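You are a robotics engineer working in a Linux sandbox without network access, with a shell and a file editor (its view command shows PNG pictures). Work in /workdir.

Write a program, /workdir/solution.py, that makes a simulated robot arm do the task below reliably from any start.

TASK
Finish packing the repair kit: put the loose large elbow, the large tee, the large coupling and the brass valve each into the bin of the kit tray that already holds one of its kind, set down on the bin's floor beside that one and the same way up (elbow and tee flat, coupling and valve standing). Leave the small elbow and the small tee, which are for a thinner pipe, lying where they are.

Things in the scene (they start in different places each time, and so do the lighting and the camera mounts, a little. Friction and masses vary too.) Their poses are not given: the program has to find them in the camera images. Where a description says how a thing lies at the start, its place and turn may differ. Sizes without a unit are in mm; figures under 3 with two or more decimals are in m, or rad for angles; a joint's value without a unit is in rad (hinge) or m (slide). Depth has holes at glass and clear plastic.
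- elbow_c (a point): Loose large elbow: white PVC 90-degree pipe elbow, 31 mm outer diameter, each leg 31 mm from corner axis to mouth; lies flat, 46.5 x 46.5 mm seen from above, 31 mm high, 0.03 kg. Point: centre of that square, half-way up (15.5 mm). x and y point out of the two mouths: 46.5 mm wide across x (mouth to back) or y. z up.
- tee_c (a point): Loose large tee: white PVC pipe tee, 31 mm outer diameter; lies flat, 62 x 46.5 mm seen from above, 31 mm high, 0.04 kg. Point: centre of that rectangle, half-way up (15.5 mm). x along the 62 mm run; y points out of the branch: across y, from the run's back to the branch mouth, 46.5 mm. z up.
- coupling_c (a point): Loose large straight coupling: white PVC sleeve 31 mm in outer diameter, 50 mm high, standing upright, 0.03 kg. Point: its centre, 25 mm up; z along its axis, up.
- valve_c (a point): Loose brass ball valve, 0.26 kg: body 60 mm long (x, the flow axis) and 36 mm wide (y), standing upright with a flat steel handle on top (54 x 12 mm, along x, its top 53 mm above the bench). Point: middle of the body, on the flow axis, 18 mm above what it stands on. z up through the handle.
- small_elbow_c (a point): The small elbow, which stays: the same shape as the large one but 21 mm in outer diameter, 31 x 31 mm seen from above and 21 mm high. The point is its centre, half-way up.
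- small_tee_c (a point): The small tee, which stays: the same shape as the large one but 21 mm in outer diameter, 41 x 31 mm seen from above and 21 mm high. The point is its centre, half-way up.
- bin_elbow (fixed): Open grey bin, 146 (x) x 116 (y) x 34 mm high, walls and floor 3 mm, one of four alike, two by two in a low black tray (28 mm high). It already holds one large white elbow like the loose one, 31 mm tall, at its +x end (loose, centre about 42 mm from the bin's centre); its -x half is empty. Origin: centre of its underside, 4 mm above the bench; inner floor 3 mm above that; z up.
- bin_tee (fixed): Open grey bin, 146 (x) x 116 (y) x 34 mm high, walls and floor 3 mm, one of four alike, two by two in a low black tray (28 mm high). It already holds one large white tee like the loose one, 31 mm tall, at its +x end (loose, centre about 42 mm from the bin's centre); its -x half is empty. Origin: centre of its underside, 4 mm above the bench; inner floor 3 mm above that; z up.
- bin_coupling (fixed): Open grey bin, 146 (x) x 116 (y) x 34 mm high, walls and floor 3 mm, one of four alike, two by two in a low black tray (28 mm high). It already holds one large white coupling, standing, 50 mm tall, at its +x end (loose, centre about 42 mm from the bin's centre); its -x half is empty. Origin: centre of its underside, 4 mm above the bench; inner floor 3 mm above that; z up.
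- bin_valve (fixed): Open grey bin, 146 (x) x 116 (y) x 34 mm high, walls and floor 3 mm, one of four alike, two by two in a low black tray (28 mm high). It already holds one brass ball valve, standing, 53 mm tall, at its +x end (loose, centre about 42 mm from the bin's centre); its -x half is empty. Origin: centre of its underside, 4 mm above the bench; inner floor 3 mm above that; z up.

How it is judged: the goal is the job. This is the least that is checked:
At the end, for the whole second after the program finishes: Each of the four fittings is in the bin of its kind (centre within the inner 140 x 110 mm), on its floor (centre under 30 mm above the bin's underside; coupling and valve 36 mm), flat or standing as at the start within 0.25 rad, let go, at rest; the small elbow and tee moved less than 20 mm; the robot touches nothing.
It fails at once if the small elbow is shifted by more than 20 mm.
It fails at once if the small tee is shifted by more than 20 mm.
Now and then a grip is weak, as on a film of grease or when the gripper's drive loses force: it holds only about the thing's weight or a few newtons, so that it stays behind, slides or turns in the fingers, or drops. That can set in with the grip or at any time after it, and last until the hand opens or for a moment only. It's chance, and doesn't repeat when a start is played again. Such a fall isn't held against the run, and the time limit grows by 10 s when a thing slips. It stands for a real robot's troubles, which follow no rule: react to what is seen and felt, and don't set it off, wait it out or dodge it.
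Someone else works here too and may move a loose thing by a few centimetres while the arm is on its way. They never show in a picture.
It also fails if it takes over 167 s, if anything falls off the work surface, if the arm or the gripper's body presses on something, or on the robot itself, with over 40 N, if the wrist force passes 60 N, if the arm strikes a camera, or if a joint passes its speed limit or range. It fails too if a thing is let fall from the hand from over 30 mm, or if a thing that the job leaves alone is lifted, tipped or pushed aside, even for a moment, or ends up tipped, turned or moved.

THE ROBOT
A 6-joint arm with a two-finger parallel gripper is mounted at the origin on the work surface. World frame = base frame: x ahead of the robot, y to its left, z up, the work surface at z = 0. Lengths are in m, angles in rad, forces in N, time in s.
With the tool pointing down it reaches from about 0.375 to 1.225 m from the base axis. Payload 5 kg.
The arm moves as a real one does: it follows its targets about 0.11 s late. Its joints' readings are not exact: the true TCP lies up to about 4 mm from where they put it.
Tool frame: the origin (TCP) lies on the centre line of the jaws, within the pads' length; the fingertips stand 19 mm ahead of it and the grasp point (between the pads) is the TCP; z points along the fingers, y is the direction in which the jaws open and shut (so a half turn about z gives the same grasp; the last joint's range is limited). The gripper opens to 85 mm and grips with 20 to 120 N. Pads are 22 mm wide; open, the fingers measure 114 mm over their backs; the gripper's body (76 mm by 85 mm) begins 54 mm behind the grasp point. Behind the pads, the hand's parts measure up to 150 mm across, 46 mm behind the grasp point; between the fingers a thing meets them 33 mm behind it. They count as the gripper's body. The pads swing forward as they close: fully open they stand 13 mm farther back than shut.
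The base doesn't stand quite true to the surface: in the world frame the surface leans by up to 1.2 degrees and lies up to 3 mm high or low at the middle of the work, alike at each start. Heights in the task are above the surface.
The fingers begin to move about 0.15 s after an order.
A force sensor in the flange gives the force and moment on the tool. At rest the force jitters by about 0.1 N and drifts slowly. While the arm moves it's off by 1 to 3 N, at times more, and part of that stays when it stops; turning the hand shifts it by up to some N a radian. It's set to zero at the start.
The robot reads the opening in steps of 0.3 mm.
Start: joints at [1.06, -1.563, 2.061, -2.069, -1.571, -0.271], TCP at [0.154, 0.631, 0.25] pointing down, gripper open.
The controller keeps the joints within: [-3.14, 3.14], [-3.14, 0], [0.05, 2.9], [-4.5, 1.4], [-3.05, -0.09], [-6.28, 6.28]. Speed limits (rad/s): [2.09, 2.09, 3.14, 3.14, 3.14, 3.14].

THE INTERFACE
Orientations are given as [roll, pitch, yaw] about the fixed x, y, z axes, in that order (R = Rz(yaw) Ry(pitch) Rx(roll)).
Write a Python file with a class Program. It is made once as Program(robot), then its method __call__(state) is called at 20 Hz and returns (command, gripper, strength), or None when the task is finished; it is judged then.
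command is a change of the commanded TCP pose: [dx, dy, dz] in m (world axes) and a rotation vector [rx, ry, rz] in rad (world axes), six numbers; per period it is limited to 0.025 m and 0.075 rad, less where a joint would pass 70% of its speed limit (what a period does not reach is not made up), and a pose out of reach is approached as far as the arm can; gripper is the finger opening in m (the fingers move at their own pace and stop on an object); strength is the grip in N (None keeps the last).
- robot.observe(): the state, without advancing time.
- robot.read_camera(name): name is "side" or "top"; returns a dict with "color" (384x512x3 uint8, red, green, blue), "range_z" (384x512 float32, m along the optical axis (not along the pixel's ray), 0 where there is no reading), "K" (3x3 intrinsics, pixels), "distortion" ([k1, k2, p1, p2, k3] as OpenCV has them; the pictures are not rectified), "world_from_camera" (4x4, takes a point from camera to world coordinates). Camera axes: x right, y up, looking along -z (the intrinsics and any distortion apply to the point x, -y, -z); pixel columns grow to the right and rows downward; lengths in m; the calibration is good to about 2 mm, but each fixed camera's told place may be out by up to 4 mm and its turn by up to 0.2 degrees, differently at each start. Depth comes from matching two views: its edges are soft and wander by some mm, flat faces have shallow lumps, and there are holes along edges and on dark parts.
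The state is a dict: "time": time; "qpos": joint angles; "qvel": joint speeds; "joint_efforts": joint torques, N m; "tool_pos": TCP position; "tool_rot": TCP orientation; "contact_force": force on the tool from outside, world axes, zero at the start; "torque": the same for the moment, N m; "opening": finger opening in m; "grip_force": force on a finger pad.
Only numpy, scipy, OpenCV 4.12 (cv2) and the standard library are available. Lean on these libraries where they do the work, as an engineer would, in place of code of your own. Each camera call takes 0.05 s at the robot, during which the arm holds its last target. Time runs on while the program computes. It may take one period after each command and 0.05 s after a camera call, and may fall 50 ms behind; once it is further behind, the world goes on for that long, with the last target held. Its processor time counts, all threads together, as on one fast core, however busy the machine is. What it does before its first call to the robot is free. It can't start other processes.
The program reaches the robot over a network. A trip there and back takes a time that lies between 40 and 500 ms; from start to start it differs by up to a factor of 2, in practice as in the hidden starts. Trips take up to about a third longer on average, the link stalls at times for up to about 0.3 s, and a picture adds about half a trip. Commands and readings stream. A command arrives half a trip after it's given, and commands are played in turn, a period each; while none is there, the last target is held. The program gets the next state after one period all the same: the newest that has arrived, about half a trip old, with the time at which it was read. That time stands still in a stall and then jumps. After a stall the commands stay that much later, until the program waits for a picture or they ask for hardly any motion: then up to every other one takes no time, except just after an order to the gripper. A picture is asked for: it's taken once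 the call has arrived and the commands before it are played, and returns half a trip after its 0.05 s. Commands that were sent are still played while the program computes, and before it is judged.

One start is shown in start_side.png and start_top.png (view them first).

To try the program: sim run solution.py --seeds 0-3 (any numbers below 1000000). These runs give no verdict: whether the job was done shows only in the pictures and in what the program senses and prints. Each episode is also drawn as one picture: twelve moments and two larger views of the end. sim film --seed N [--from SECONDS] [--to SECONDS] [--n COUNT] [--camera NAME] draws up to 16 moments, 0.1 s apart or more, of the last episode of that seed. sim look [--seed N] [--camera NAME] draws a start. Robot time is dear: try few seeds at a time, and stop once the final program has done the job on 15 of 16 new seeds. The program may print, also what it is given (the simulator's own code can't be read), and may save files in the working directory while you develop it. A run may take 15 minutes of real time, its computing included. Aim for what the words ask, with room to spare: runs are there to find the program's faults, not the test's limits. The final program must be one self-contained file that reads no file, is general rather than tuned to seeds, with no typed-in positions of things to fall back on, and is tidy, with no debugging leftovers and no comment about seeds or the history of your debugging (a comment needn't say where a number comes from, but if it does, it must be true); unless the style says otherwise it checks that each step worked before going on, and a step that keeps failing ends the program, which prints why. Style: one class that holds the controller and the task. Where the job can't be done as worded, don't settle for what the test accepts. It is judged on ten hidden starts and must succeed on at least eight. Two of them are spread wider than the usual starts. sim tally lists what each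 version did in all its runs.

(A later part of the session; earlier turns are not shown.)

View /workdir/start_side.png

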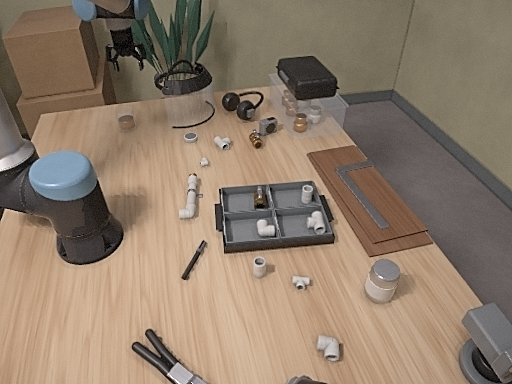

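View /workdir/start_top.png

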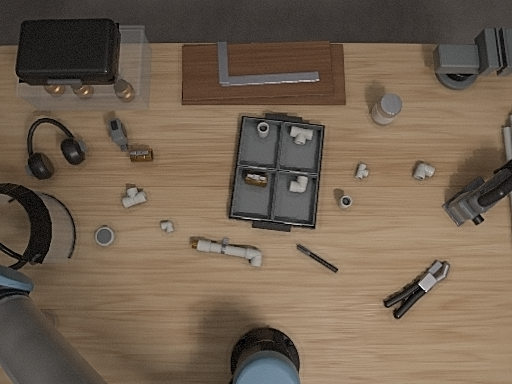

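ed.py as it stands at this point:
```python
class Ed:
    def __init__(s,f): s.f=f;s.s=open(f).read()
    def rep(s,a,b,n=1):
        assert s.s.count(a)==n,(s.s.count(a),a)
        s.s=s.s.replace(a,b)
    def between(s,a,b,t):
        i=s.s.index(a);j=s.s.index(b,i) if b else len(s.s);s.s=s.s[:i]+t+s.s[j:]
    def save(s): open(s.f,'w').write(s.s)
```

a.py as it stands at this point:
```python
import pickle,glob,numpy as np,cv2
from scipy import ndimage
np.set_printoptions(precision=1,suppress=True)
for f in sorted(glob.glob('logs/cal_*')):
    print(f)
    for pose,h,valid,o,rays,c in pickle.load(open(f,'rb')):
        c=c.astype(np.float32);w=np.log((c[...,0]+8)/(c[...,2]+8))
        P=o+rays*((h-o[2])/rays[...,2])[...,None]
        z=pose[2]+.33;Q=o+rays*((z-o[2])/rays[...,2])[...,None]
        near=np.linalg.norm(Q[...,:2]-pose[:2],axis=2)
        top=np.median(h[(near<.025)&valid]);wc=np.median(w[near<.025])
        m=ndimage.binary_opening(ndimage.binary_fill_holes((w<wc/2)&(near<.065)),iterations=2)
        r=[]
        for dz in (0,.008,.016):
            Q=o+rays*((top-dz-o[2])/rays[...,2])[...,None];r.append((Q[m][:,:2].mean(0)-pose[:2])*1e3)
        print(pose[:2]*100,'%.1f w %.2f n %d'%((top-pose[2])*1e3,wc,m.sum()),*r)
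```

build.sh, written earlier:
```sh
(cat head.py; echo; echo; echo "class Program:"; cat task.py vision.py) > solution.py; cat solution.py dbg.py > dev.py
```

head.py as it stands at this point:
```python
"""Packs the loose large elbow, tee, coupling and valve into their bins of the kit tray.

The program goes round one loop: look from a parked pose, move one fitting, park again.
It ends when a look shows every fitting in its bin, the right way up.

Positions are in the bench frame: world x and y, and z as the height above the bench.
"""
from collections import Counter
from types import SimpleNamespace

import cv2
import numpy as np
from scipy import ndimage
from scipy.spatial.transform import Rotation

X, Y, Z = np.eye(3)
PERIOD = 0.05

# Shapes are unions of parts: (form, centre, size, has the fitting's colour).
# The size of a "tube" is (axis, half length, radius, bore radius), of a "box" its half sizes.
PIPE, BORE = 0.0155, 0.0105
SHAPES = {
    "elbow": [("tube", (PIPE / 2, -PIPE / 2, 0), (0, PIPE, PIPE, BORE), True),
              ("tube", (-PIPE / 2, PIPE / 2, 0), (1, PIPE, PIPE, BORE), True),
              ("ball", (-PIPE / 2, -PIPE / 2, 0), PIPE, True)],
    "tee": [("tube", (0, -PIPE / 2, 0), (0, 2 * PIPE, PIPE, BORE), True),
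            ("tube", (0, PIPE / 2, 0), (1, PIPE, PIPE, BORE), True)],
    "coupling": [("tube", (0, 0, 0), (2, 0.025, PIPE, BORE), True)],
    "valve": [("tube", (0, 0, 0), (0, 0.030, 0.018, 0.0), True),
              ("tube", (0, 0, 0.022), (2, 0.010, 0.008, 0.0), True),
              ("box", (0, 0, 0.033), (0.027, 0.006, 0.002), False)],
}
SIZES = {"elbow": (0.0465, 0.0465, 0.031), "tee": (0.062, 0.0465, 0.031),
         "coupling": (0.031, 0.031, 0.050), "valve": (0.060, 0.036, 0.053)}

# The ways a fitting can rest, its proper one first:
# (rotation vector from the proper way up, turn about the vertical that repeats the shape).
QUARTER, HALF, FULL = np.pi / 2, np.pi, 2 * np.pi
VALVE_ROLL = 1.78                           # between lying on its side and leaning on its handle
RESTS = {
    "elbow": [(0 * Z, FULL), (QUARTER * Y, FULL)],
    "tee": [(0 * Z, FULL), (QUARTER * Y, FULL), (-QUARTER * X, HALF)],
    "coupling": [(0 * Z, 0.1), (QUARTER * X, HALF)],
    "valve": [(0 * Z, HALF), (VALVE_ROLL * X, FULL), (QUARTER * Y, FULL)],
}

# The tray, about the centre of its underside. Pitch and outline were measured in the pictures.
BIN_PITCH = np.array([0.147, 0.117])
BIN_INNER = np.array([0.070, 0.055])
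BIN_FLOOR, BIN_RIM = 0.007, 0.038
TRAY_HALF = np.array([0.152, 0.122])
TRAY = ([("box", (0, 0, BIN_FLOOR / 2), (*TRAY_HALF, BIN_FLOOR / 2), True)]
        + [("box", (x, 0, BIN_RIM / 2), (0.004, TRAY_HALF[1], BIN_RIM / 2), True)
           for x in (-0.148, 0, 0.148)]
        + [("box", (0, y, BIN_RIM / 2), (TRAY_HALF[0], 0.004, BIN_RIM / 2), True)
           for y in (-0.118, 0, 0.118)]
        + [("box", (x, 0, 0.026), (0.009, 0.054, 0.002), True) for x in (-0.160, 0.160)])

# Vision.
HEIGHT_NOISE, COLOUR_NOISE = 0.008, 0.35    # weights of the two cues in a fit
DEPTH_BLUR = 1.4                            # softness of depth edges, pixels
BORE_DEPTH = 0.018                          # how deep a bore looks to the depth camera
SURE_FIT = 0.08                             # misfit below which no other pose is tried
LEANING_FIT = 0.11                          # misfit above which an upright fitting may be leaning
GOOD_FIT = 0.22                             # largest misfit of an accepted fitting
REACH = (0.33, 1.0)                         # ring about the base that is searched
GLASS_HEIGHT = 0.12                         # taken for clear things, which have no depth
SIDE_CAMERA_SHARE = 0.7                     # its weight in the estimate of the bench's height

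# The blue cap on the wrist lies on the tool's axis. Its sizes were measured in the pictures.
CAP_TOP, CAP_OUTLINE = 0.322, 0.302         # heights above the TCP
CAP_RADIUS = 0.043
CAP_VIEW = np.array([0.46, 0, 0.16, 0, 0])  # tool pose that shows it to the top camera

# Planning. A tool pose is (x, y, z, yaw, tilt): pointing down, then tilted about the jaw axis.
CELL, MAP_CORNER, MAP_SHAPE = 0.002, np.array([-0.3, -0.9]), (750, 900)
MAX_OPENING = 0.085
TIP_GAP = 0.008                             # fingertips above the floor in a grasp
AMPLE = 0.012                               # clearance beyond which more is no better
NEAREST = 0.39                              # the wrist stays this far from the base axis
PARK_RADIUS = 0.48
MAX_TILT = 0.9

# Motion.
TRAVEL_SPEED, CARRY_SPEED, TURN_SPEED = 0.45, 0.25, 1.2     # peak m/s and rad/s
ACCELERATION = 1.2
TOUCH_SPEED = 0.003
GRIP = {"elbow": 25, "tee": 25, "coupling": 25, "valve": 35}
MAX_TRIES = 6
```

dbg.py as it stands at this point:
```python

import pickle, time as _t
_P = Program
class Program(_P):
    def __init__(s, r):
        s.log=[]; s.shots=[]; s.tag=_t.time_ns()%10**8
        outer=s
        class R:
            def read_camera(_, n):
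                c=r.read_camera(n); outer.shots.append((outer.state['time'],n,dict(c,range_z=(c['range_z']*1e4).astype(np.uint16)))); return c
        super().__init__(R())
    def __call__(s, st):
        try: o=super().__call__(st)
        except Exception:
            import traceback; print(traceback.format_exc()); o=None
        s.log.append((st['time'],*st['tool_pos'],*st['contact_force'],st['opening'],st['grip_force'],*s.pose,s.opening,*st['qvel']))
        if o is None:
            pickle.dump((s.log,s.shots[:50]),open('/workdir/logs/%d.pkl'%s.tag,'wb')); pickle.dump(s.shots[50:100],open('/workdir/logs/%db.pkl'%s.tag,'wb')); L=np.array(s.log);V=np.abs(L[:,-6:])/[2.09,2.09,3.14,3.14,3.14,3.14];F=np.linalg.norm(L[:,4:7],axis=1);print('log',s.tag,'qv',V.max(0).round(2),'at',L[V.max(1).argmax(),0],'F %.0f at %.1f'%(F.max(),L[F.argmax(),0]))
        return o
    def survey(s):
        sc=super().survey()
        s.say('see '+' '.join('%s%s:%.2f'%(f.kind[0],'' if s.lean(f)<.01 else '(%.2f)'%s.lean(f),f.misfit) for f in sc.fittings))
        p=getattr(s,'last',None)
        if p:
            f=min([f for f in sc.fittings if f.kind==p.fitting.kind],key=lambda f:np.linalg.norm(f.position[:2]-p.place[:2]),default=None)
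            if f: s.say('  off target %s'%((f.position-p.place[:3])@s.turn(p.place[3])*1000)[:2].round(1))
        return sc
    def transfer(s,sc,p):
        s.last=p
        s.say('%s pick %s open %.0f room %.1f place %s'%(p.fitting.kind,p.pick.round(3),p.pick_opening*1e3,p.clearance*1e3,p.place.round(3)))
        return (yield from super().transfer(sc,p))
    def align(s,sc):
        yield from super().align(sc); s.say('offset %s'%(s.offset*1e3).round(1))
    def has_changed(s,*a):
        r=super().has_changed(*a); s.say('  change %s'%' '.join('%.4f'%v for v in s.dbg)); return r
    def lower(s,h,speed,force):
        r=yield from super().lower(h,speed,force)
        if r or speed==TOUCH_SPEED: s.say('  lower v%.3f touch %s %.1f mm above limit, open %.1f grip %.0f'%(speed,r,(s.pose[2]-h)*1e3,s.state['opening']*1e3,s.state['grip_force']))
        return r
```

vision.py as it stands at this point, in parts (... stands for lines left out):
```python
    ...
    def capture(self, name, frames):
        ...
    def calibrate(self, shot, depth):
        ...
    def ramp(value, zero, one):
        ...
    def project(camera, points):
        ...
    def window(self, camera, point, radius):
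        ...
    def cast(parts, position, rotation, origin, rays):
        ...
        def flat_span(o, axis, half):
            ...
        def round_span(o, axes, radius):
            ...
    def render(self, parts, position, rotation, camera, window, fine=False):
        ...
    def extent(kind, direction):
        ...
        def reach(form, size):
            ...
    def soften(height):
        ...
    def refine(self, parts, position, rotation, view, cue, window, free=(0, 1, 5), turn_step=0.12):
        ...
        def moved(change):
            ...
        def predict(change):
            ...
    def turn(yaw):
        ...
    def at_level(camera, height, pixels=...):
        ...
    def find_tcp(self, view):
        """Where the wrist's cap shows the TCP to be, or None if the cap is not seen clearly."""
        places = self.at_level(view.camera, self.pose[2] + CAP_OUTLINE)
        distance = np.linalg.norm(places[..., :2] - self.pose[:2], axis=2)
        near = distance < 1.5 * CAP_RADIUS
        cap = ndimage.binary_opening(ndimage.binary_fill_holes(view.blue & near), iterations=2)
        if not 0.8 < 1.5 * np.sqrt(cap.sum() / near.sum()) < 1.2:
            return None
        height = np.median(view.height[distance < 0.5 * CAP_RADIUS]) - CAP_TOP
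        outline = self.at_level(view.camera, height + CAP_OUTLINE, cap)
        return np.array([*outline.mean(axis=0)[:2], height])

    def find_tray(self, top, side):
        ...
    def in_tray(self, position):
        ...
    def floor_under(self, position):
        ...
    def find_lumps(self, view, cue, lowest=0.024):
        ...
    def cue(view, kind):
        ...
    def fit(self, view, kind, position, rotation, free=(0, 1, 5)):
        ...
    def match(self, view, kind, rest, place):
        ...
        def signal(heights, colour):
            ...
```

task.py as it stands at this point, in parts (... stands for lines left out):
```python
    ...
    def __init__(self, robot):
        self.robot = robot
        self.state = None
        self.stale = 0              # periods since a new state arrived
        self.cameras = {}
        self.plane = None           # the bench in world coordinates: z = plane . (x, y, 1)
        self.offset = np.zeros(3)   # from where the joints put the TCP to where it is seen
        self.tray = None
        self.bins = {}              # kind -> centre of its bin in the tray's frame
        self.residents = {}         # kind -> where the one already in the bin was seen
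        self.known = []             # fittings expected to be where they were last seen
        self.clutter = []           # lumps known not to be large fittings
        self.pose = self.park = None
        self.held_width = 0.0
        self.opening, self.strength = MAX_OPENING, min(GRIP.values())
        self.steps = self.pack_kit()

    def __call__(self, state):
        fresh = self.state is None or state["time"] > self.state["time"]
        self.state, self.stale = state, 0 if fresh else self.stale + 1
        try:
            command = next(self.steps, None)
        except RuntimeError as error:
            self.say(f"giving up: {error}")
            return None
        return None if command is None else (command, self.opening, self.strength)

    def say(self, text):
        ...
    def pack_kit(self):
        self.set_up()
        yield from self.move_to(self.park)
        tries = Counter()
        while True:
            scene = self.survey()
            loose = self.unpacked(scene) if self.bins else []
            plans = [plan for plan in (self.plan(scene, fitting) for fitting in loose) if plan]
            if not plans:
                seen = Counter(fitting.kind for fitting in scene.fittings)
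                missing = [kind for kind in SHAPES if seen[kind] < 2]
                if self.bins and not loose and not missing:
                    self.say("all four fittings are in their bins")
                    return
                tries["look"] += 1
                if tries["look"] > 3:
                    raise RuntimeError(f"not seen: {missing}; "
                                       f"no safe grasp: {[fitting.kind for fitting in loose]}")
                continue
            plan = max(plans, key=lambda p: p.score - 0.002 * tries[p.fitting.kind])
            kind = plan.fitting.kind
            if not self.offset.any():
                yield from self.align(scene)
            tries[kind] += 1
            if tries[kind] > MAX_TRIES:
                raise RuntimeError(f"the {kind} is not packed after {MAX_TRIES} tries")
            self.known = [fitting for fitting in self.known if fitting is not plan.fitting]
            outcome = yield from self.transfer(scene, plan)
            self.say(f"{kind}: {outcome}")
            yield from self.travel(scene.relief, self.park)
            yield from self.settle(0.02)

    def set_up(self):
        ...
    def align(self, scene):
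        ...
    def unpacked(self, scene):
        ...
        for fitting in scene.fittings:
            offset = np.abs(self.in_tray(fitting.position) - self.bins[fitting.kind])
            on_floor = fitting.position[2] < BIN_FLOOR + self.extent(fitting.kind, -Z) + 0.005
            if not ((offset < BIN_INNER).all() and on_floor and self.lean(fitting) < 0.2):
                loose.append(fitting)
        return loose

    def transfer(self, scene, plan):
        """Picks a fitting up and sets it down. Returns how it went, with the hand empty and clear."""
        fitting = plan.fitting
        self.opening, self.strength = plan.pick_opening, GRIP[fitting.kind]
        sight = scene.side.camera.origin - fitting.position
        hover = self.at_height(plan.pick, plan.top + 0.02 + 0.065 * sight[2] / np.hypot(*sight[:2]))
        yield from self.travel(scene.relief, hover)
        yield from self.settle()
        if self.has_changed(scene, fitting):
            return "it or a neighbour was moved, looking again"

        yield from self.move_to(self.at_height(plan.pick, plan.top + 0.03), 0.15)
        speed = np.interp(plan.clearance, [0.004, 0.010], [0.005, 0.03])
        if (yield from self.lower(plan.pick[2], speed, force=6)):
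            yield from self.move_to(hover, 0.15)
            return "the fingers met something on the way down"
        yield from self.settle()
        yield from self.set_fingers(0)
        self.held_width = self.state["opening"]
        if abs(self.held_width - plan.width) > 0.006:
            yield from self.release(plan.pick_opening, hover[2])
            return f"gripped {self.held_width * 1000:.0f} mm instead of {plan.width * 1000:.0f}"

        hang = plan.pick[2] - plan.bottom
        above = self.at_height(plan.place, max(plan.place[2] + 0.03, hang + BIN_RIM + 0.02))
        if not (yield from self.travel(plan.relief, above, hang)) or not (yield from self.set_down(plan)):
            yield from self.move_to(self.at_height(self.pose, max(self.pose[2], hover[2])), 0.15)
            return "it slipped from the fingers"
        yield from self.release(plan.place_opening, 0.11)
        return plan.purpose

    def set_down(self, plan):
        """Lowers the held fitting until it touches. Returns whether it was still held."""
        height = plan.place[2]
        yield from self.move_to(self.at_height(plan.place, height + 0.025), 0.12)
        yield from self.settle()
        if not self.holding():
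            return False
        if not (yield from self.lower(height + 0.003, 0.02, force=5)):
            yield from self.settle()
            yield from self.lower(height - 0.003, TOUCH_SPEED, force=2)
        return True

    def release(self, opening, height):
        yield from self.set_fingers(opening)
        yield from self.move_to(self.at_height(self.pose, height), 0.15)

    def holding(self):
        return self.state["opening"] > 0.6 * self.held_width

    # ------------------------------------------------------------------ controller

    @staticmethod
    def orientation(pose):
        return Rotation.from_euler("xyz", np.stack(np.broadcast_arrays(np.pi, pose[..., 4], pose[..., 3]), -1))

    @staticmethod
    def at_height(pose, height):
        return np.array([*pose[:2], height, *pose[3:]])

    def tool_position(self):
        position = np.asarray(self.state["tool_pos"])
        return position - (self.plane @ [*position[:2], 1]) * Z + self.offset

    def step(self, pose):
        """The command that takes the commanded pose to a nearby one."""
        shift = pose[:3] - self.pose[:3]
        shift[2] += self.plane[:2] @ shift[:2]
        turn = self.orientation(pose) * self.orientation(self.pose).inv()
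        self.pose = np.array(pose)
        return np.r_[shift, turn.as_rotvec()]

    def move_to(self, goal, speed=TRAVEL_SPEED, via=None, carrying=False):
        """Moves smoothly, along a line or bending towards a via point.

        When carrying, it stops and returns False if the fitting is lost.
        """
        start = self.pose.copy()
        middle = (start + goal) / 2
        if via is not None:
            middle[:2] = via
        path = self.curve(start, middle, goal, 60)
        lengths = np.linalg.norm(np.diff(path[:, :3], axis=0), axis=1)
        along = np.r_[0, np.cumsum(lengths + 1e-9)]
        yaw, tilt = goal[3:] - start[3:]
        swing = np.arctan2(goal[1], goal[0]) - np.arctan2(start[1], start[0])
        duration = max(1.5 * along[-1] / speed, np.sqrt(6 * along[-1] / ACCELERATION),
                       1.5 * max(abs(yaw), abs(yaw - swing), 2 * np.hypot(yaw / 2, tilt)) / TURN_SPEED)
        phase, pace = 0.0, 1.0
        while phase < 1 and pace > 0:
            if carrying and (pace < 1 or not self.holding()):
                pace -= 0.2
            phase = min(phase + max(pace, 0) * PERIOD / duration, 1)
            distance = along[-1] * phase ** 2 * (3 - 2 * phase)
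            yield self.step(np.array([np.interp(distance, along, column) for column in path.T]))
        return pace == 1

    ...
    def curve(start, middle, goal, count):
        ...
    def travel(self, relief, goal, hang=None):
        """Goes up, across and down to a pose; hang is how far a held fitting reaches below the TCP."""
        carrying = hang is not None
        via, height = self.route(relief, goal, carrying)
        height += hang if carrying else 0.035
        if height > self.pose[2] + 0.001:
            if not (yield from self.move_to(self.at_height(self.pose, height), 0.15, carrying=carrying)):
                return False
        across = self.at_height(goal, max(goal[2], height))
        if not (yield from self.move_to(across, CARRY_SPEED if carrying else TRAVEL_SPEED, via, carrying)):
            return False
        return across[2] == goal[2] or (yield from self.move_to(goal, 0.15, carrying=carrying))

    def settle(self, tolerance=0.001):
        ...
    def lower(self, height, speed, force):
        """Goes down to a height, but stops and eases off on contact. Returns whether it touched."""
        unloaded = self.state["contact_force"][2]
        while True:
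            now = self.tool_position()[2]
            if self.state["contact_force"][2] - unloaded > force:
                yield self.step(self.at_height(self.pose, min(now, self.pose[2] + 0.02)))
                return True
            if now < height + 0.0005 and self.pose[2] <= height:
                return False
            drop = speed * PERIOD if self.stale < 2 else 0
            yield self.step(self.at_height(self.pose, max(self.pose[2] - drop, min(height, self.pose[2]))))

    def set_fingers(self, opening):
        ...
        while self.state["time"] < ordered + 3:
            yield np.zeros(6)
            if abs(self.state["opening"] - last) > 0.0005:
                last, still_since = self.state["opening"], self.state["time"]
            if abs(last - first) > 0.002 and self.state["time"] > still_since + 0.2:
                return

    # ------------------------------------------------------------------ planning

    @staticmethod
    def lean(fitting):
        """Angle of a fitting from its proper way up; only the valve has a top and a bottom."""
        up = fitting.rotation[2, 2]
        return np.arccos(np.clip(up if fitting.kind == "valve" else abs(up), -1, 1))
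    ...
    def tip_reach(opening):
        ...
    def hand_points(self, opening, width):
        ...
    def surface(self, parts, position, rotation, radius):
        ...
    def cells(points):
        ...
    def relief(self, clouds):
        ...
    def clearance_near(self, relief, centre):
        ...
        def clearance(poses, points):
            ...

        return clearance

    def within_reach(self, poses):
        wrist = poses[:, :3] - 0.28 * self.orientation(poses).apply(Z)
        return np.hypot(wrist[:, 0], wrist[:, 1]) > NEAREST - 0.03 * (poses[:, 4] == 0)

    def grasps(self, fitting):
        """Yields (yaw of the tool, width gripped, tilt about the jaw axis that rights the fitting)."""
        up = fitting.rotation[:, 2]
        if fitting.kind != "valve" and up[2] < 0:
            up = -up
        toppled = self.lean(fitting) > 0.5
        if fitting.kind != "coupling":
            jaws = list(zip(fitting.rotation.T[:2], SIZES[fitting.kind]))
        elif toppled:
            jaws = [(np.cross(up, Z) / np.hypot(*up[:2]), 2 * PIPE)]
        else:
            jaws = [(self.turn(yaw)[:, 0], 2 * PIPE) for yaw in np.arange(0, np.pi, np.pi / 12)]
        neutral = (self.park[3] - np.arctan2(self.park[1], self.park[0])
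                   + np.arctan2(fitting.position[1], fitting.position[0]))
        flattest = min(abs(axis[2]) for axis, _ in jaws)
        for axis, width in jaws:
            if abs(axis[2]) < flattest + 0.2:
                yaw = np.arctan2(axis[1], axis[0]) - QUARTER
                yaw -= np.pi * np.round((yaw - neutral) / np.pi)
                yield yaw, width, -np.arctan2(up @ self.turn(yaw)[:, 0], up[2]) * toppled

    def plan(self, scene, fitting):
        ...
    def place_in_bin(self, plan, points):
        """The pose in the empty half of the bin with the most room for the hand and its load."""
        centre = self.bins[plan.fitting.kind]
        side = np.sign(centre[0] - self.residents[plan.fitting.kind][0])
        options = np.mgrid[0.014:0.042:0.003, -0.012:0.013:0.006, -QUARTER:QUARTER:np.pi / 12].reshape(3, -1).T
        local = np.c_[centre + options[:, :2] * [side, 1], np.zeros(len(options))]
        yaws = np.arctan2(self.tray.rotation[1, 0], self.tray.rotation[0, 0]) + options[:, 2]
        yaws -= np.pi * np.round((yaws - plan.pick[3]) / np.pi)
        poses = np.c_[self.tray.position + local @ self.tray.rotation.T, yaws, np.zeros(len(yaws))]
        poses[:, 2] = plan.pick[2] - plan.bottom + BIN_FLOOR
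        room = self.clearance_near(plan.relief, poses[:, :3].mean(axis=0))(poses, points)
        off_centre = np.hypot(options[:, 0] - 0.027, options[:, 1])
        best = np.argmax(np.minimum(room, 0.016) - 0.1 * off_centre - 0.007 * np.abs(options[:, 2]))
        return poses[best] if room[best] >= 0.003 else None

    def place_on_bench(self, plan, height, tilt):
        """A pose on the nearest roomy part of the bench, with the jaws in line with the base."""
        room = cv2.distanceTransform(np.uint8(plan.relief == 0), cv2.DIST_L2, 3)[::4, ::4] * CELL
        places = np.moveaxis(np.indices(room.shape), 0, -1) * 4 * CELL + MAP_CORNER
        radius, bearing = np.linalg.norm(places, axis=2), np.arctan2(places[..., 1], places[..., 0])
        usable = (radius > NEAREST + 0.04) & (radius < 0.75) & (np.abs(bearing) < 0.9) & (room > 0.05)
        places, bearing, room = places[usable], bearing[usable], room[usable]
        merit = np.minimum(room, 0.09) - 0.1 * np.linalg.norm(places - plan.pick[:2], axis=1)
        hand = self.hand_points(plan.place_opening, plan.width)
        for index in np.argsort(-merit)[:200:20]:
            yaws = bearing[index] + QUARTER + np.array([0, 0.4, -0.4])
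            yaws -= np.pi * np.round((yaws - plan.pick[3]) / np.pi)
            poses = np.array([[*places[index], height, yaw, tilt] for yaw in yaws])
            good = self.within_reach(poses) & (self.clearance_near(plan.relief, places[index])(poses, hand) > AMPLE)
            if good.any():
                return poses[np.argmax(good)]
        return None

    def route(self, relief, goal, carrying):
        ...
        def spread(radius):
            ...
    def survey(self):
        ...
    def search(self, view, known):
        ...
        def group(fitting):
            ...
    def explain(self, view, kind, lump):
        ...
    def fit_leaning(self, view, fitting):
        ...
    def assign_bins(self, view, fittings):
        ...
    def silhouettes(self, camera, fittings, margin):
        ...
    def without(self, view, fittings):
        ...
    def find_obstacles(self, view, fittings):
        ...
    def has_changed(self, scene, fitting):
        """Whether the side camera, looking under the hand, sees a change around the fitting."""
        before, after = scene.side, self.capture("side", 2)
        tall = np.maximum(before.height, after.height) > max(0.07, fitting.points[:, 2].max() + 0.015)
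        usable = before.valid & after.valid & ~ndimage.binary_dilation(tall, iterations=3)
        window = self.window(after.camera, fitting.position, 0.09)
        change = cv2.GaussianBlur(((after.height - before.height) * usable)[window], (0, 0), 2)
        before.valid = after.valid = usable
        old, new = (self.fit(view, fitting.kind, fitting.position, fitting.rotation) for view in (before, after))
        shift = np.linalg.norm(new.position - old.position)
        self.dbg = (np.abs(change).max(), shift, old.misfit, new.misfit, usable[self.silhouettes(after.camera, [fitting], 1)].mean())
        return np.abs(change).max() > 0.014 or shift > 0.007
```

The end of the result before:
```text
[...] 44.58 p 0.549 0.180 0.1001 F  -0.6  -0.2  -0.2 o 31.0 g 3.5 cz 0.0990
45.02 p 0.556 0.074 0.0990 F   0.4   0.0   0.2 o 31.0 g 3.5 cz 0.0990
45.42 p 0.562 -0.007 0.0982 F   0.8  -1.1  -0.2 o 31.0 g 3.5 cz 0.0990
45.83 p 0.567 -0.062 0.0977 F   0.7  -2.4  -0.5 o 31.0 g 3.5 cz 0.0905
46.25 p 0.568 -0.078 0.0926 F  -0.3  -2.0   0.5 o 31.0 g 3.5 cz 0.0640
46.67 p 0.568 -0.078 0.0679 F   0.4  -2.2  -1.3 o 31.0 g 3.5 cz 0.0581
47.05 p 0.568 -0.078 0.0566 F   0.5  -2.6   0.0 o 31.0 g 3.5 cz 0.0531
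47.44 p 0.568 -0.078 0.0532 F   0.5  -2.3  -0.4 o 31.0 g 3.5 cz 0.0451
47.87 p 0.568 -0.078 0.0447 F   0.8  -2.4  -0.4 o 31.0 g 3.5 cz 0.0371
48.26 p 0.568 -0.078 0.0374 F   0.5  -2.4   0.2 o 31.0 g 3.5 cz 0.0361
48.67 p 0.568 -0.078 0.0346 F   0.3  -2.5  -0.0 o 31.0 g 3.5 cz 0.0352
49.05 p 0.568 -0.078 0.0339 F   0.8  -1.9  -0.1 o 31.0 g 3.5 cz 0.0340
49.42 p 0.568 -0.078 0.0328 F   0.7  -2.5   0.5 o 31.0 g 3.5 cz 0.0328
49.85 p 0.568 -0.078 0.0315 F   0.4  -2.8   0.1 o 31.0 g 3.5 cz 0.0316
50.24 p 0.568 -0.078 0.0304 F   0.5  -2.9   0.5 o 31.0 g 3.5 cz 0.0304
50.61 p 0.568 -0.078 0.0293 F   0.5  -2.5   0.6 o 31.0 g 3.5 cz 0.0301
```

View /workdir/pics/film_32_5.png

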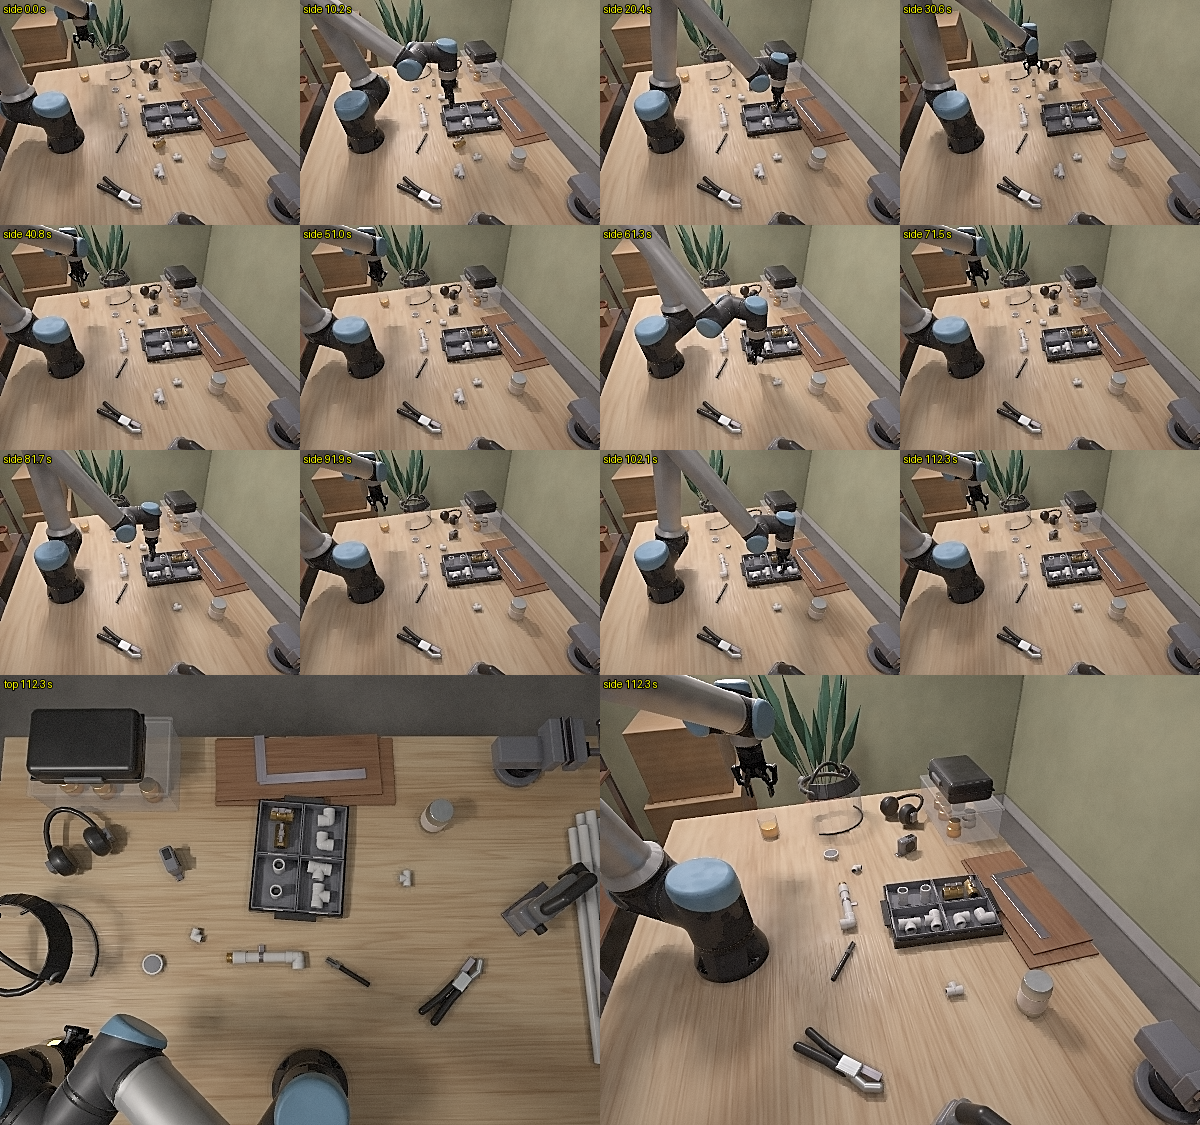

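```bash
cd /workdir; python3 - <<'E'
from ed import Ed
e=Ed('head.py')
e.rep("CAP_TOP, CAP_OUTLINE = 0.322, 0.302 ","CAP_TOP, CAP_OUTLINE = 0.323, 0.303 ")
e.rep("lies on the tool's axis. Its sizes were measured in the pictures.","stands above the tool. Its figures were measured in trial runs.")
e.rep("CAP_VIEW =","CAP_TO_TCP = np.array([0.0015, -0.0037])    # x and y, from the centre of its outline\nCAP_VIEW =")
e.between("TOUCH_SPEED","MAX_TRIES",'''LIFT_SPEED, LOWER_SPEED, TOUCH_SPEED = 0.15, 0.025, 0.002
GRIP = 22                                   # light, so that a load slides before the wrist is strained
''')
e.save()
e=Ed('vision.py')
e.rep("*outline.mean(axis=0)[:2], height","*(outline.mean(axis=0)[:2] + CAP_TO_TCP), height")
e.save()
e=Ed('task.py')
e.rep("self.opening, self.strength = MAX_OPENING, min(GRIP.values())","self.opening = MAX_OPENING")
e.rep("self.opening, self.strength)","self.opening, GRIP)")
e.rep("        tries = Counter()\n","        tries, aligned = Counter(), False\n")
e.rep("            if not self.offset.any():\n                yield from self.align(scene)\n","            if not aligned:\n                yield from self.align(scene)\n                aligned = True\n")
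e.between("    def transfer","    # ------------------------------------------------------------------ controller",'''    def transfer(self, scene, plan):
        """Picks a fitting up and sets it down. Returns how it went, with the hand empty and clear."""
        self.opening = plan.pick_opening
        sight = scene.side.camera.origin - plan.fitting.position
        hover = plan.top + 0.02 + 0.065 * sight[2] / np.hypot(*sight[:2])
        yield from self.travel(scene.relief, self.at_height(plan.pick, hover))
        yield from self.settle()
        if self.has_changed(scene, plan.fitting):
            return "it or a neighbour was moved"
        outcome = yield from self.pick_up(plan)
        if outcome is None:
            outcome = yield from self.deliver(plan)
        yield from self.move_to(self.at_height(self.pose, max(self.pose[2], 0.11)), LIFT_SPEED)
        return outcome

    def pick_up(self, plan):
        """Closes the fingers on the fitting. Returns None, or what went wrong."""
        yield from self.move_to(self.at_height(plan.pick, plan.top + 0.03), LIFT_SPEED)
        speed = np.interp(plan.clearance, [0.004, 0.010], [0.005, LOWER_SPEED])
        if (yield from self.lower(plan.pick[2], speed, force=6)):
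            return "the fingers met something on the way down"
        for _ in range(2):
            yield from self.set_fingers(0)
            self.held_width = self.state["opening"]
            force = self.state["grip_force"]
            if abs(self.held_width - plan.width) < 0.006 and force > GRIP / 2:
                return None
            self.say(f"poor grip: {self.held_width * 1000:.0f} mm at {force:.0f} N")
            yield from self.set_fingers(plan.pick_opening)
        return "no sound grip"

    def deliver(self, plan):
        """Carries the held fitting to its place and lets go. Returns how it went.

        If it shifts in the fingers on the way it is put back where it came from.
        """
        goal, opening, outcome = plan.place, plan.place_opening, plan.purpose
        hang, speed = plan.pick[2] - plan.bottom, LOWER_SPEED
        while not (yield from self.carry(plan.relief, goal, hang, speed)):
            yield from self.wait_for_fingers(self.held_width)
            self.held_width = self.state["opening"]
            if self.held_width < 0.003:
                return "it slipped from the fingers"
            hang, speed = plan.pick[2] - plan.bottom + 0.04, 0.008
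            if not self.is_over(goal):
                goal, opening, outcome = plan.pick, plan.pick_opening, "it shifted and was put back"
        yield from self.set_fingers(opening)
        return outcome

    def carry(self, relief, goal, hang, speed):
        """Takes the load to a pose and lowers it until it touches. Returns whether the hold lasted."""
        if not self.is_over(goal):
            above = self.at_height(goal, hang + BIN_RIM + 0.02)
            if not (yield from self.travel(relief, above, hang)):
                return False
            yield from self.settle(0.003)
        doubt = 0.006 if goal[4] else 0.0025
        if not (yield from self.lower(goal[2] + doubt, speed, force=5, carrying=True)):
            yield from self.lower(goal[2] - 0.003, TOUCH_SPEED, force=2, carrying=True)
        return self.holding()

    def is_over(self, goal):
        return np.linalg.norm(self.pose[:2] - goal[:2]) < 0.002 and np.abs(self.pose[3:] - goal[3:]).max() < 0.05

    def holding(self):
        return abs(self.state["opening"] - self.held_width) < 0.004

''')
e.rep(", 0.15, carrying=carrying)",", LIFT_SPEED, carrying=carrying)",2)
e.between("    def lower","    # ------------------------------------------------------------------ planning",'''    def lower(self, height, speed, force, carrying=False):
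        """Goes down to a height. Returns True if it stopped short, on contact or on losing its load."""
        unloaded = self.state["contact_force"][2]
        deadline = self.state["time"] + (self.pose[2] - height) / speed * 1.5 + 3
        while self.state["time"] < deadline:
            now = self.tool_position()[2]
            if carrying and not self.holding():
                yield self.step(self.at_height(self.pose, self.pose[2] + 0.012))
                return True
            if self.state["contact_force"][2] - unloaded > force:
                yield self.step(self.at_height(self.pose, min(now, self.pose[2] + 0.02)))
                return True
            if now < height + 0.0005 and self.pose[2] <= height:
                return False
            drop = min(speed * PERIOD, max(self.pose[2] - height, 0)) if self.stale < 2 else 0
            yield self.step(self.at_height(self.pose, self.pose[2] - drop - 1e-9))
        raise RuntimeError("the arm does not go down")

    def set_fingers(self, opening):
        self.opening = opening
        yield from self.wait_for_fingers(self.state["opening"])

    def wait_for_fingers(self, former):
        """Waits until the fingers have left their former opening and come to rest."""
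        last, still_since = self.state["opening"], self.state["time"]
        while self.state["time"] < still_since + (0.2 if abs(last - former) > 0.002 else 2):
            yield np.zeros(6)
            if abs(self.state["opening"] - last) > 0.0005:
                last, still_since = self.state["opening"], self.state["time"]

''')
e.rep("""            if now < height + 0.0005 and self.pose[2] <= height:
                return False
            drop = min(speed * PERIOD, max(self.pose[2] - height, 0)) if self.stale < 2 else 0
            yield self.step(self.at_height(self.pose, self.pose[2] - drop - 1e-9))""","""            if max(now, self.pose[2]) < height + 0.0004:
                return False
            drop = np.clip(self.pose[2] - height, 0, speed * PERIOD) if self.stale < 2 else 0
            yield self.step(self.at_height(self.pose, self.pose[2] - drop))""")
e.rep("        change = cv2.GaussianBlur(((after.height - before.height) * usable)[window], (0, 0), 2)\n","""        wander = np.ones((3, 3))
        expected = np.clip(after.height, cv2.erode(before.height, wander), cv2.dilate(before.height, wander))
        change = cv2.GaussianBlur(((after.height - expected) * usable)[window], (0, 0), 2)
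""")
e.rep("> 0.014 or","> 0.010 or")
e.save()
e=Ed('dbg.py')
e.rep("def lower(s,h,speed,force):","def lower(s,h,speed,force,carrying=False):")
e.rep("lower(h,speed,force)","lower(h,speed,force,carrying)")
e.save()
E
sh build.sh; sim run dev.py --seeds 7-12 > o.txt; grep -v "see \|lower v0.002 touch True" o.txt
```

```text
seed 7: ran (98.31 s, 2.87 s of it while the program computed)
  peaks (forces smoothed over 0.04 s; joint_speed as a share of its limit): {'wrist_N': 13.9, 'joint_speed': 0.52}
  printed:
    [  9.4 s] offset [-3.9 -4.9  1.3]
    [  9.4 s] valve pick [ 0.489  0.363  0.027 -0.273  0.   ] open 68 room 16.0 place [ 0.473 -0.026  0.034 -0.101  0.   ]
    [ 12.4 s]   change 0.0023 0.0003 0.0972 0.1505 1.0000
    [ 26.8 s] valve: set down in its bin
    [ 29.1 s]   off target [-2.   0.7]
    [ 29.1 s] coupling pick [ 0.438 -0.17   0.026 -1.571  0.   ] open 60 room 14.5 place [ 0.62  -0.041  0.033 -0.101  0.   ]
    [ 35.7 s]   change 0.0007 0.0007 0.0432 0.0370 1.0000
    [ 49.3 s] coupling: set down in its bin
    [ 52.0 s]   off target [ 4.4 -1.1]
    [ 52.0 s] tee pick [0.589 0.283 0.024 1.741 0.   ] open 76 room 14.5 place [0.631 0.075 0.031 3.041 0.   ]
    [ 57.1 s]   change 0.0026 0.0006 0.0415 0.0400 1.0000
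    [ 70.1 s] tee: set down in its bin
    [ 73.8 s]   off target [-6.  -2.7]
    [ 73.8 s] elbow pick [0.476 0.219 0.024 1.83  0.   ] open 76 room 14.5 place [0.485 0.09  0.031 3.041 0.   ]
    [ 78.4 s]   change 0.0012 0.0009 0.1203 0.1072 1.0000
    [ 90.8 s] elbow: set down in its bin
    [ 94.4 s]   off target [-2.4 -0.4]
    [ 94.4 s] all four fittings are in their bins
    log 48901651 qv [0.52 0.25 0.13 0.14 0.   0.39] at 8.3167 F 19 at 17.0
seed 8: ran (109.44 s, 4.47 s of it while the program computed)
  peaks (forces smoothed over 0.04 s; joint_speed as a share of its limit): {'wrist_N': 12.06, 'joint_speed': 0.52}; upsets: ['elbow was moved 16 mm at 51.5 s']
  printed:
    [  8.3 s] offset [-1.1 -7.  -0.3]
    [  8.3 s] valve pick [ 0.437  0.194  0.027 -1.054  0.   ] open 68 room 16.0 place [ 0.426 -0.085  0.034  0.111  0.   ]
    [ 11.2 s]   change 0.0017 0.0015 0.0644 0.0646 1.0000
    [ 24.6 s] valve: set down in its bin
    [ 27.0 s]   off target [-3.3  0.1]
    [ 27.0 s] coupling pick [0.458 0.326 0.026 1.571 0.   ] open 60 room 14.5 place [ 0.573 -0.069  0.033  0.111  0.   ]
    [ 30.9 s]   change 0.0019 0.0030 0.2533 0.2362 1.0000
    [ 44.0 s] coupling: set down in its bin
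    [ 46.5 s]   off target [-0.2 -0.4]
    [ 46.5 s] elbow pick [ 0.51  -0.298  0.024 -1.612  0.   ] open 76 room 14.5 place [ 0.557  0.047  0.031 -3.031  0.   ]
    [ 52.4 s]   change 0.0163 0.0159 0.0524 0.0746 1.0000
    [ 52.4 s] elbow: it or a neighbour was moved
    [ 56.7 s]   off target [-70.9   0.8]
    [ 56.7 s] tee pick [ 0.412 -0.246  0.024 -1.861  0.   ] open 76 room 14.5 place [ 0.414  0.031  0.031 -3.031  0.   ]
    [ 63.3 s]   change 0.0015 0.0003 0.0556 0.0506 1.0000
    [ 76.1 s] tee: set down in its bin
    [ 81.6 s]   off target [-0.1  0.1]
    [ 81.6 s] elbow pick [ 0.518 -0.285  0.024 -1.633  0.   ] open 76 room 14.5 place [ 0.557  0.047  0.031 -3.031  0.   ]
    [ 87.4 s]   change 0.0012 0.0007 0.0705 0.0604 1.0000
    [100.7 s] elbow: set down in its bin
    [106.2 s]   off target [ 0.1 -0.8]
    [106.2 s] all four fittings are in their bins
    log 7156542 qv [0.52 0.24 0.14 0.16 0.   0.39] at 7.25 F 26 at 91.5
seed 9: ran (115.77 s, 4.76 s of it while the program computed)
  peaks (forces smoothed over 0.04 s; joint_speed as a share of its limit): {'wrist_N': 15.24, 'joint_speed': 0.52}; upsets: ['elbow was moved 22 mm at 32.8 s']
  printed:
    [  9.3 s] offset [ 1.2 -0.8  0.8]
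    [  9.3 s] valve pick [ 0.387  0.278  0.027 -0.199  0.   ] open 68 room 16.0 place [0.489 0.035 0.034 0.113 0.   ]
    [ 11.7 s]   change 0.0013 0.0011 0.0714 0.0713 1.0000
    [ 24.5 s] valve: set down in its bin
    [ 26.9 s]   off target [-2.7 -0.3]
    [ 26.9 s] coupling pick [ 0.494 -0.218  0.026 -1.309  0.   ] open 60 room 14.5 place [0.635 0.052 0.033 0.113 0.   ]
    [ 33.4 s]   change 0.0224 0.0006 0.0481 0.0382 1.0000
    [ 33.4 s] coupling: it or a neighbour was moved
    [ 37.7 s]   off target [68.3  2.8]
    [ 37.7 s] elbow pick [ 0.529 -0.266  0.024 -1.588  0.   ] open 76 room 14.5 place [ 0.649 -0.065  0.031 -3.029  0.   ]
    [ 45.0 s]   change 0.0014 0.0007 0.0430 0.0437 1.0000
    [ 58.6 s] elbow: set down in its bin
    [ 64.4 s]   off target [0.4 0.5]
    [ 64.4 s] coupling pick [ 0.494 -0.218  0.026 -1.571  0.   ] open 60 room 14.5 place [ 0.635  0.052  0.033 -3.029  0.   ]
    [ 70.8 s]   change 0.0016 0.0005 0.0446 0.0431 1.0000
    [ 85.6 s] coupling: set down in its bin
    [ 91.3 s]   off target [-1.5  2.5]
    [ 91.3 s] tee pick [0.637 0.173 0.021 1.601 0.   ] open 82 room 10.0 place [ 0.503 -0.081  0.028  0.113  0.   ]
    [ 96.3 s]   change 0.0024 0.0007 0.1004 0.1043 1.0000
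    [108.9 s] tee: set down in its bin
    [112.0 s]   off target [2.3 0.3]
    [112.0 s] all four fittings are in their bins
    log 41714120 qv [0.52 0.25 0.13 0.14 0.01 0.42] at 111.15 F 29 at 100.3
seed 10: ran (102.96 s, 5.33 s of it while the program computed)
  peaks (forces smoothed over 0.04 s; joint_speed as a share of its limit): {'wrist_N': 13.45, 'joint_speed': 0.52}
  printed:
    [  9.9 s] offset [-1.2 -2.9  2.1]
    [  9.9 s] valve pick [0.408 0.329 0.027 1.069 0.   ] open 68 room 16.0 place [ 0.494 -0.061  0.034 -0.143  0.   ]
    [ 12.7 s]   change 0.0025 0.0005 0.0556 0.0717 1.0000
    [ 25.9 s] valve: set down in its bin
    [ 28.7 s]   off target [-4.7 -0.3]
    [ 28.7 s] coupling pick [0.318 0.357 0.026 1.571 0.   ] open 60 room 14.5 place [ 0.636 -0.082  0.033  2.998  0.   ]
    [ 32.9 s]   change 0.0048 0.0008 0.2099 0.1878 1.0000
    [ 47.3 s] coupling: set down in its bin
    [ 51.8 s]   off target [-3.4  2.5]
    [ 51.8 s] elbow pick [ 0.447 -0.284  0.024 -0.087  0.   ] open 76 room 14.5 place [ 0.653  0.034  0.031 -0.143  0.   ]
    [ 57.7 s]   change 0.0009 0.0003 0.0442 0.0624 1.0000
    [ 72.0 s] elbow: set down in its bin
    [ 74.6 s]   off target [2.9 1. ]
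    [ 74.6 s] tee pick [ 0.639 -0.306  0.021 -0.241  0.   ] open 82 room 10.0 place [ 0.507  0.055  0.028 -0.143  0.   ]
    [ 81.1 s]   change 0.0014 0.0004 0.0279 0.0286 0.9850
    [ 95.9 s] tee: set down in its bin
    [ 98.1 s]   off target [2.1 1.7]
    [ 98.1 s] all four fittings are in their bins
    log 31946600 qv [0.52 0.26 0.14 0.14 0.   0.4 ] at 8.7833 F 14 at 94.6
seed 11: ran (89.09 s, 3.06 s of it while the program computed)
  peaks (forces smoothed over 0.04 s; joint_speed as a share of its limit): {'wrist_N': 14.44, 'joint_speed': 0.52}
  printed:
    [  8.2 s] offset [-1.6 -2.2  2.5]
    [  8.2 s] valve pick [ 0.576 -0.369  0.027 -0.575  0.   ] open 68 room 16.0 place [ 0.551 -0.033  0.034 -0.186  0.   ]
    [ 10.5 s]   change 0.0024 0.0006 0.0478 0.0507 1.0000
    [ 24.1 s] valve: set down in its bin
    [ 26.7 s]   off target [0.1 0.8]
    [ 26.7 s] coupling pick [ 0.292 -0.328  0.026 -0.     0.   ] open 60 room 14.5 place [ 0.425  0.109  0.033 -0.186  0.   ]
    [ 32.1 s]   change 0.0013 0.0006 0.0534 0.0637 1.0000
    [ 46.3 s] coupling: set down in its bin
    [ 48.3 s]   off target [ 3.3 -1.1]
    [ 48.3 s] elbow pick [0.414 0.307 0.024 0.19  0.   ] open 76 room 14.5 place [ 0.569  0.082  0.031 -0.186  0.   ]
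    [ 51.9 s]   change 0.0014 0.0013 0.0393 0.0476 0.9943
    [ 63.6 s] elbow: set down in its bin
    [ 66.2 s]   off target [-0.8  0.4]
    [ 66.2 s] tee pick [ 0.527  0.38   0.024 -0.368  0.   ] open 76 room 14.5 place [ 0.403 -0.006  0.031 -0.186  0.   ]
    [ 70.6 s]   change 0.0019 0.0012 0.0691 0.0530 0.9952
    [ 83.7 s] tee: set down in its bin
    [ 86.0 s]   off target [-0.4 -0.1]
    [ 86.0 s] all four fittings are in their bins
    log 79213343 qv [0.52 0.24 0.14 0.17 0.   0.27] at 7.0583 F 18 at 74.1
seed 12: ran (96.35 s, 4.12 s of it while the program computed)
  peaks (forces smoothed over 0.04 s; joint_speed as a share of its limit): {'wrist_N': 13.18, 'joint_speed': 0.52}
  printed:
    [  8.7 s] offset [-2.5 -3.9  1.3]
    [  8.7 s] valve pick [0.437 0.287 0.027 2.134 0.   ] open 65 room 14.5 place [0.617 0.075 0.034 3.018 0.   ]
    [ 12.3 s]   change 0.0015 0.0006 0.0564 0.0497 1.0000
    [ 24.8 s] valve: set down in its bin
    [ 28.4 s]   off target [-0.1 -1.9]
    [ 28.4 s] coupling pick [ 0.506  0.36   0.026 -0.785  0.   ] open 60 room 14.5 place [ 0.453 -0.023  0.033 -0.124  0.   ]
    [ 33.7 s]   change 0.0011 0.0054 0.2874 0.2359 1.0000
    [ 46.8 s] coupling: set down in its bin
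    [ 49.0 s]   off target [1.  1.8]
    [ 49.0 s] elbow pick [ 0.523 -0.316  0.024 -1.522  0.   ] open 76 room 14.5 place [ 0.599 -0.041  0.031 -0.124  0.   ]
    [ 55.0 s]   change 0.0011 0.0004 0.0721 0.0775 1.0000
    [ 67.5 s] elbow: set down in its bin
    [ 70.3 s]   off target [3.7 0.7]
    [ 70.3 s] tee pick [ 0.313 -0.376  0.024  0.093  0.   ] open 76 room 14.5 place [ 0.468  0.093  0.031 -0.124  0.   ]
    [ 76.2 s]   change 0.0051 0.0003 0.0183 0.0206 1.0000
    [ 90.9 s] tee: set down in its bin
    [ 92.9 s]   off target [3.  2.1]
    [ 92.9 s] all four fittings are in their bins
    log 56386279 qv [0.52 0.24 0.14 0.14 0.   0.4 ] at 7.6667 F 19 at 80.6
seed 7 drawn, picture: /workdir/pics/film_38_7.png
seed 8 drawn, picture: /workdir/pics/film_38_8.png
seed 9 drawn, picture: /workdir/pics/film_38_9.png
seed 10 drawn, picture: /workdir/pics/film_38_10.png
seed 11 drawn, picture: /workdir/pics/film_38_11.png
seed 12 drawn, picture: /workdir/pics/film_38_12.png
6 run
```

```bash
cd /workdir; python3 - <<'E'
from ed import Ed
e=Ed('head.py')
e.rep("0.45, 0.25, 1.2 ","0.53, 0.28, 1.4 ")
e.rep("0.15, 0.025, 0.002","0.15, 0.035, 0.002")
e.save()
e=Ed('task.py')
e.rep("            yield from self.travel(scene.relief, self.park)\n","""            yaw = self.handy_yaw(self.pose, self.park)
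            yield from self.travel(scene.relief, np.array([*self.park[:3], yaw, 0]))
""")
e.between("        neutral = (self.park[3]","        flattest","        handy = self.handy_yaw(self.pose, fitting.position)\n")
e.rep("yaw -= np.pi * np.round((yaw - neutral) / np.pi)","yaw -= HALF * np.round((yaw - handy) / HALF)")
e.rep("""        yaws -= np.pi * np.round((yaws - plan.pick[3]) / np.pi)
        poses = np.c_""","""        yaws -= HALF * np.round((yaws - self.handy_yaw(plan.pick, self.tray.position)) / HALF)
        poses = np.c_""")
e.rep("yaws -= np.pi * np.round((yaws - plan.pick[3]) / np.pi)","yaws -= HALF * np.round((yaws - self.handy_yaw(plan.pick, places[index])) / HALF)")
e.rep("swing = np.arctan2(goal[1], goal[0]) - np.arctan2(start[1], start[0])","swing = self.bearing(goal) - self.bearing(start)")
e.rep("    def grasps(",'''    @staticmethod
    def bearing(place):
        return np.arctan2(place[1], place[0])

    def handy_yaw(self, pose, place):
        """A yaw at a place that takes little turning from a pose and does not wind up the wrist."""
        unwound = self.park[3] + self.bearing(place) - self.bearing(self.park)
        yaw = pose[3] + (self.bearing(place) - self.bearing(pose)) / 2
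        return np.clip(yaw, unwound - HALF, unwound + HALF)

    def grasps(''')
e.rep("2 * np.hypot(yaw / 2, tilt)","np.hypot(yaw, 2.3 * tilt)")
e.rep("max(abs(yaw), abs(yaw - swing), ","max(abs(yaw - swing), ")
e.save()
E
sh build.sh; cat > drop.py <<'E'

_D = Program
class Program(_D):
    todo=None; n=0
    def unpacked(s,sc):
        if s.todo is None: s.todo={'coupling','valve'}; s.rng=np.random.default_rng(int(s.tray.position[0]*1e5))
        return [f for f in super().unpacked(sc) if f.kind in ('coupling','valve')]
    def deliver(s,p):
        g=super().deliver(p); at=s.rng.uniform(.0,.9); D=np.linalg.norm(p.place[:2]-p.pick[:2]); k=None
        try:
            while True:
                c=next(g)
                if p.fitting.kind in s.todo and np.linalg.norm(s.pose[:2]-p.place[:2])<at*at*D+.001:
                    s.todo.discard(p.fitting.kind); k=0; s.say('DROP at %s'%s.pose.round(3))
                if k is not None:
                    k+=1; s.opening=s.held_width+.006 if k<6 and s.held_width>.02 else 0
                    if k==6:k=None
                yield c
        except StopIteration as e: return e.value
E
cat dev.py drop.py > dev3.py; sim run dev3.py --seeds 30-31 | grep -v "  change"
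```

```text
seed 30: stopped at 17.57 s: the force at the wrist passed 60 N (17.57 s, 1.93 s of it while the program computed)
  peaks (forces smoothed over 0.04 s; joint_speed as a share of its limit): {'wrist_N': 64.55, 'joint_speed': 0.58}
  printed:
    [  2.3 s] see e:0.02 t:0.02 v:0.04 t:0.05 e:0.05 v:0.05 c:0.06 c:0.06
    [  9.0 s] offset [-1.3 -7.5  2.5]
    [  9.0 s] valve pick [ 0.362 -0.298  0.027 -0.891  0.   ] open 68 room 16.0 place [0.419 0.016 0.034 0.043 0.   ]
    [ 17.0 s] DROP at [ 0.405 -0.076  0.085 -0.175  0.   ]
seed 31: ran (124.25 s, 7.33 s of it while the program computed)
  peaks (forces smoothed over 0.04 s; joint_speed as a share of its limit): {'wrist_N': 15.39, 'joint_speed': 0.58}; upsets: ['elbow was moved 18 mm at 75.4 s']
  printed:
    [  2.6 s] see t:0.02 e:0.02 v:0.04 v:0.05 c:0.05 t:0.07 e:0.07 c:0.07
    [ 10.0 s] offset [-1.9 -6.   2.6]
    [ 10.0 s] coupling pick [0.467 0.309 0.026 1.571 0.   ] open 60 room 14.5 place [ 0.643  0.029  0.033 -0.008  0.   ]
    [ 18.5 s] DROP at [0.55  0.213 0.084 1.029 0.   ]
    [ 20.1 s] coupling: it slipped from the fingers
    [ 22.2 s] see t:0.02 e:0.02 v:0.04 v:0.04 c:0.04 t:0.07 e:0.06 c(1.57):0.04
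    [ 22.2 s]   off target [70.2  2.5]
    [ 22.2 s] coupling pick [ 0.618  0.16   0.026 -0.535  0.   ] open 60 room 13.4 place [ 0.62   0.188  0.026 -1.276  0.   ]
    [ 37.2 s]   lower v0.002 touch True 3.1 mm above limit, open 30.2 grip 24
    [ 38.7 s] coupling: taken to a free part of the bench
    [ 40.7 s] see t:0.02 e:0.03 v:0.04 v:0.05 c:0.05 t:0.07 e:0.07 c(1.57):0.03
    [ 40.7 s]   off target [-3.2  3. ]
    [ 40.7 s] coupling pick [ 0.622  0.192  0.029 -1.271  0.785] open 60 room 14.5 place [ 0.62   0.196  0.026 -1.265 -0.785]
    [ 62.2 s]   lower v0.002 touch True 4.9 mm above limit, open 29.9 grip 26
    [ 63.8 s] coupling: stood up on the bench
    [ 68.5 s] see t:0.02 e:0.02 v:0.04 v:0.04 c:0.04 t:0.07 e:0.06 c:0.14
    [ 68.5 s]   off target [10.  4.]
    [ 68.5 s] valve pick [ 0.385 -0.295  0.027 -2.095  0.   ] open 56 room 10.0 place [ 0.645 -0.088  0.034 -3.149  0.   ]
    [ 84.2 s] DROP at [ 0.633 -0.097  0.085 -3.101  0.   ]
    [ 84.8 s]   lower v0.035 touch True 60.5 mm above limit, open 41.3 grip 0
    [ 85.7 s] valve: it slipped from the fingers
    [ 90.7 s] see t:0.02 c:0.05 t:0.07 e:0.06 c:0.12 e:0.03
    [ 90.7 s] coupling pick [ 0.627  0.188  0.026 -1.571  0.   ] open 60 room 14.5 place [ 0.643  0.029  0.033 -3.149  0.   ]
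    [107.9 s]   lower v0.002 touch True 3.2 mm above limit, open 30.5 grip 22
    [109.6 s] coupling: set down in its bin
    [111.8 s] see t:0.02 c:0.05 t:0.06 e:0.06 e:0.02 c:0.08
    [111.8 s]   off target [-3.9  0.3]
    [111.8 s] see t:0.02 c:0.04 t:0.06 e:0.07 e:0.03 c:0.05
    [111.8 s]   off target [-3.7  0.2]
    [111.8 s] see t:0.02 c:0.04 t:0.07 e:0.06 e:0.03 c:0.06
    [111.8 s]   off target [-3.8  0.3]
    [111.8 s] see t:0.02 c:0.04 t:0.06 e:0.07 e:0.03 c:0.06
    [111.8 s]   off target [-3.4  0.7]
    [111.8 s] giving up: not seen: ['valve']; no safe grasp: []
    log 61692432 qv [0.58 0.3  0.14 0.14 0.19 0.45] at 72.9083 F 18 at 37.4
seed 30 drawn, picture: /workdir/pics/film_40_30.png
seed 31 drawn, picture: /workdir/pics/film_40_31.png
2 run
```

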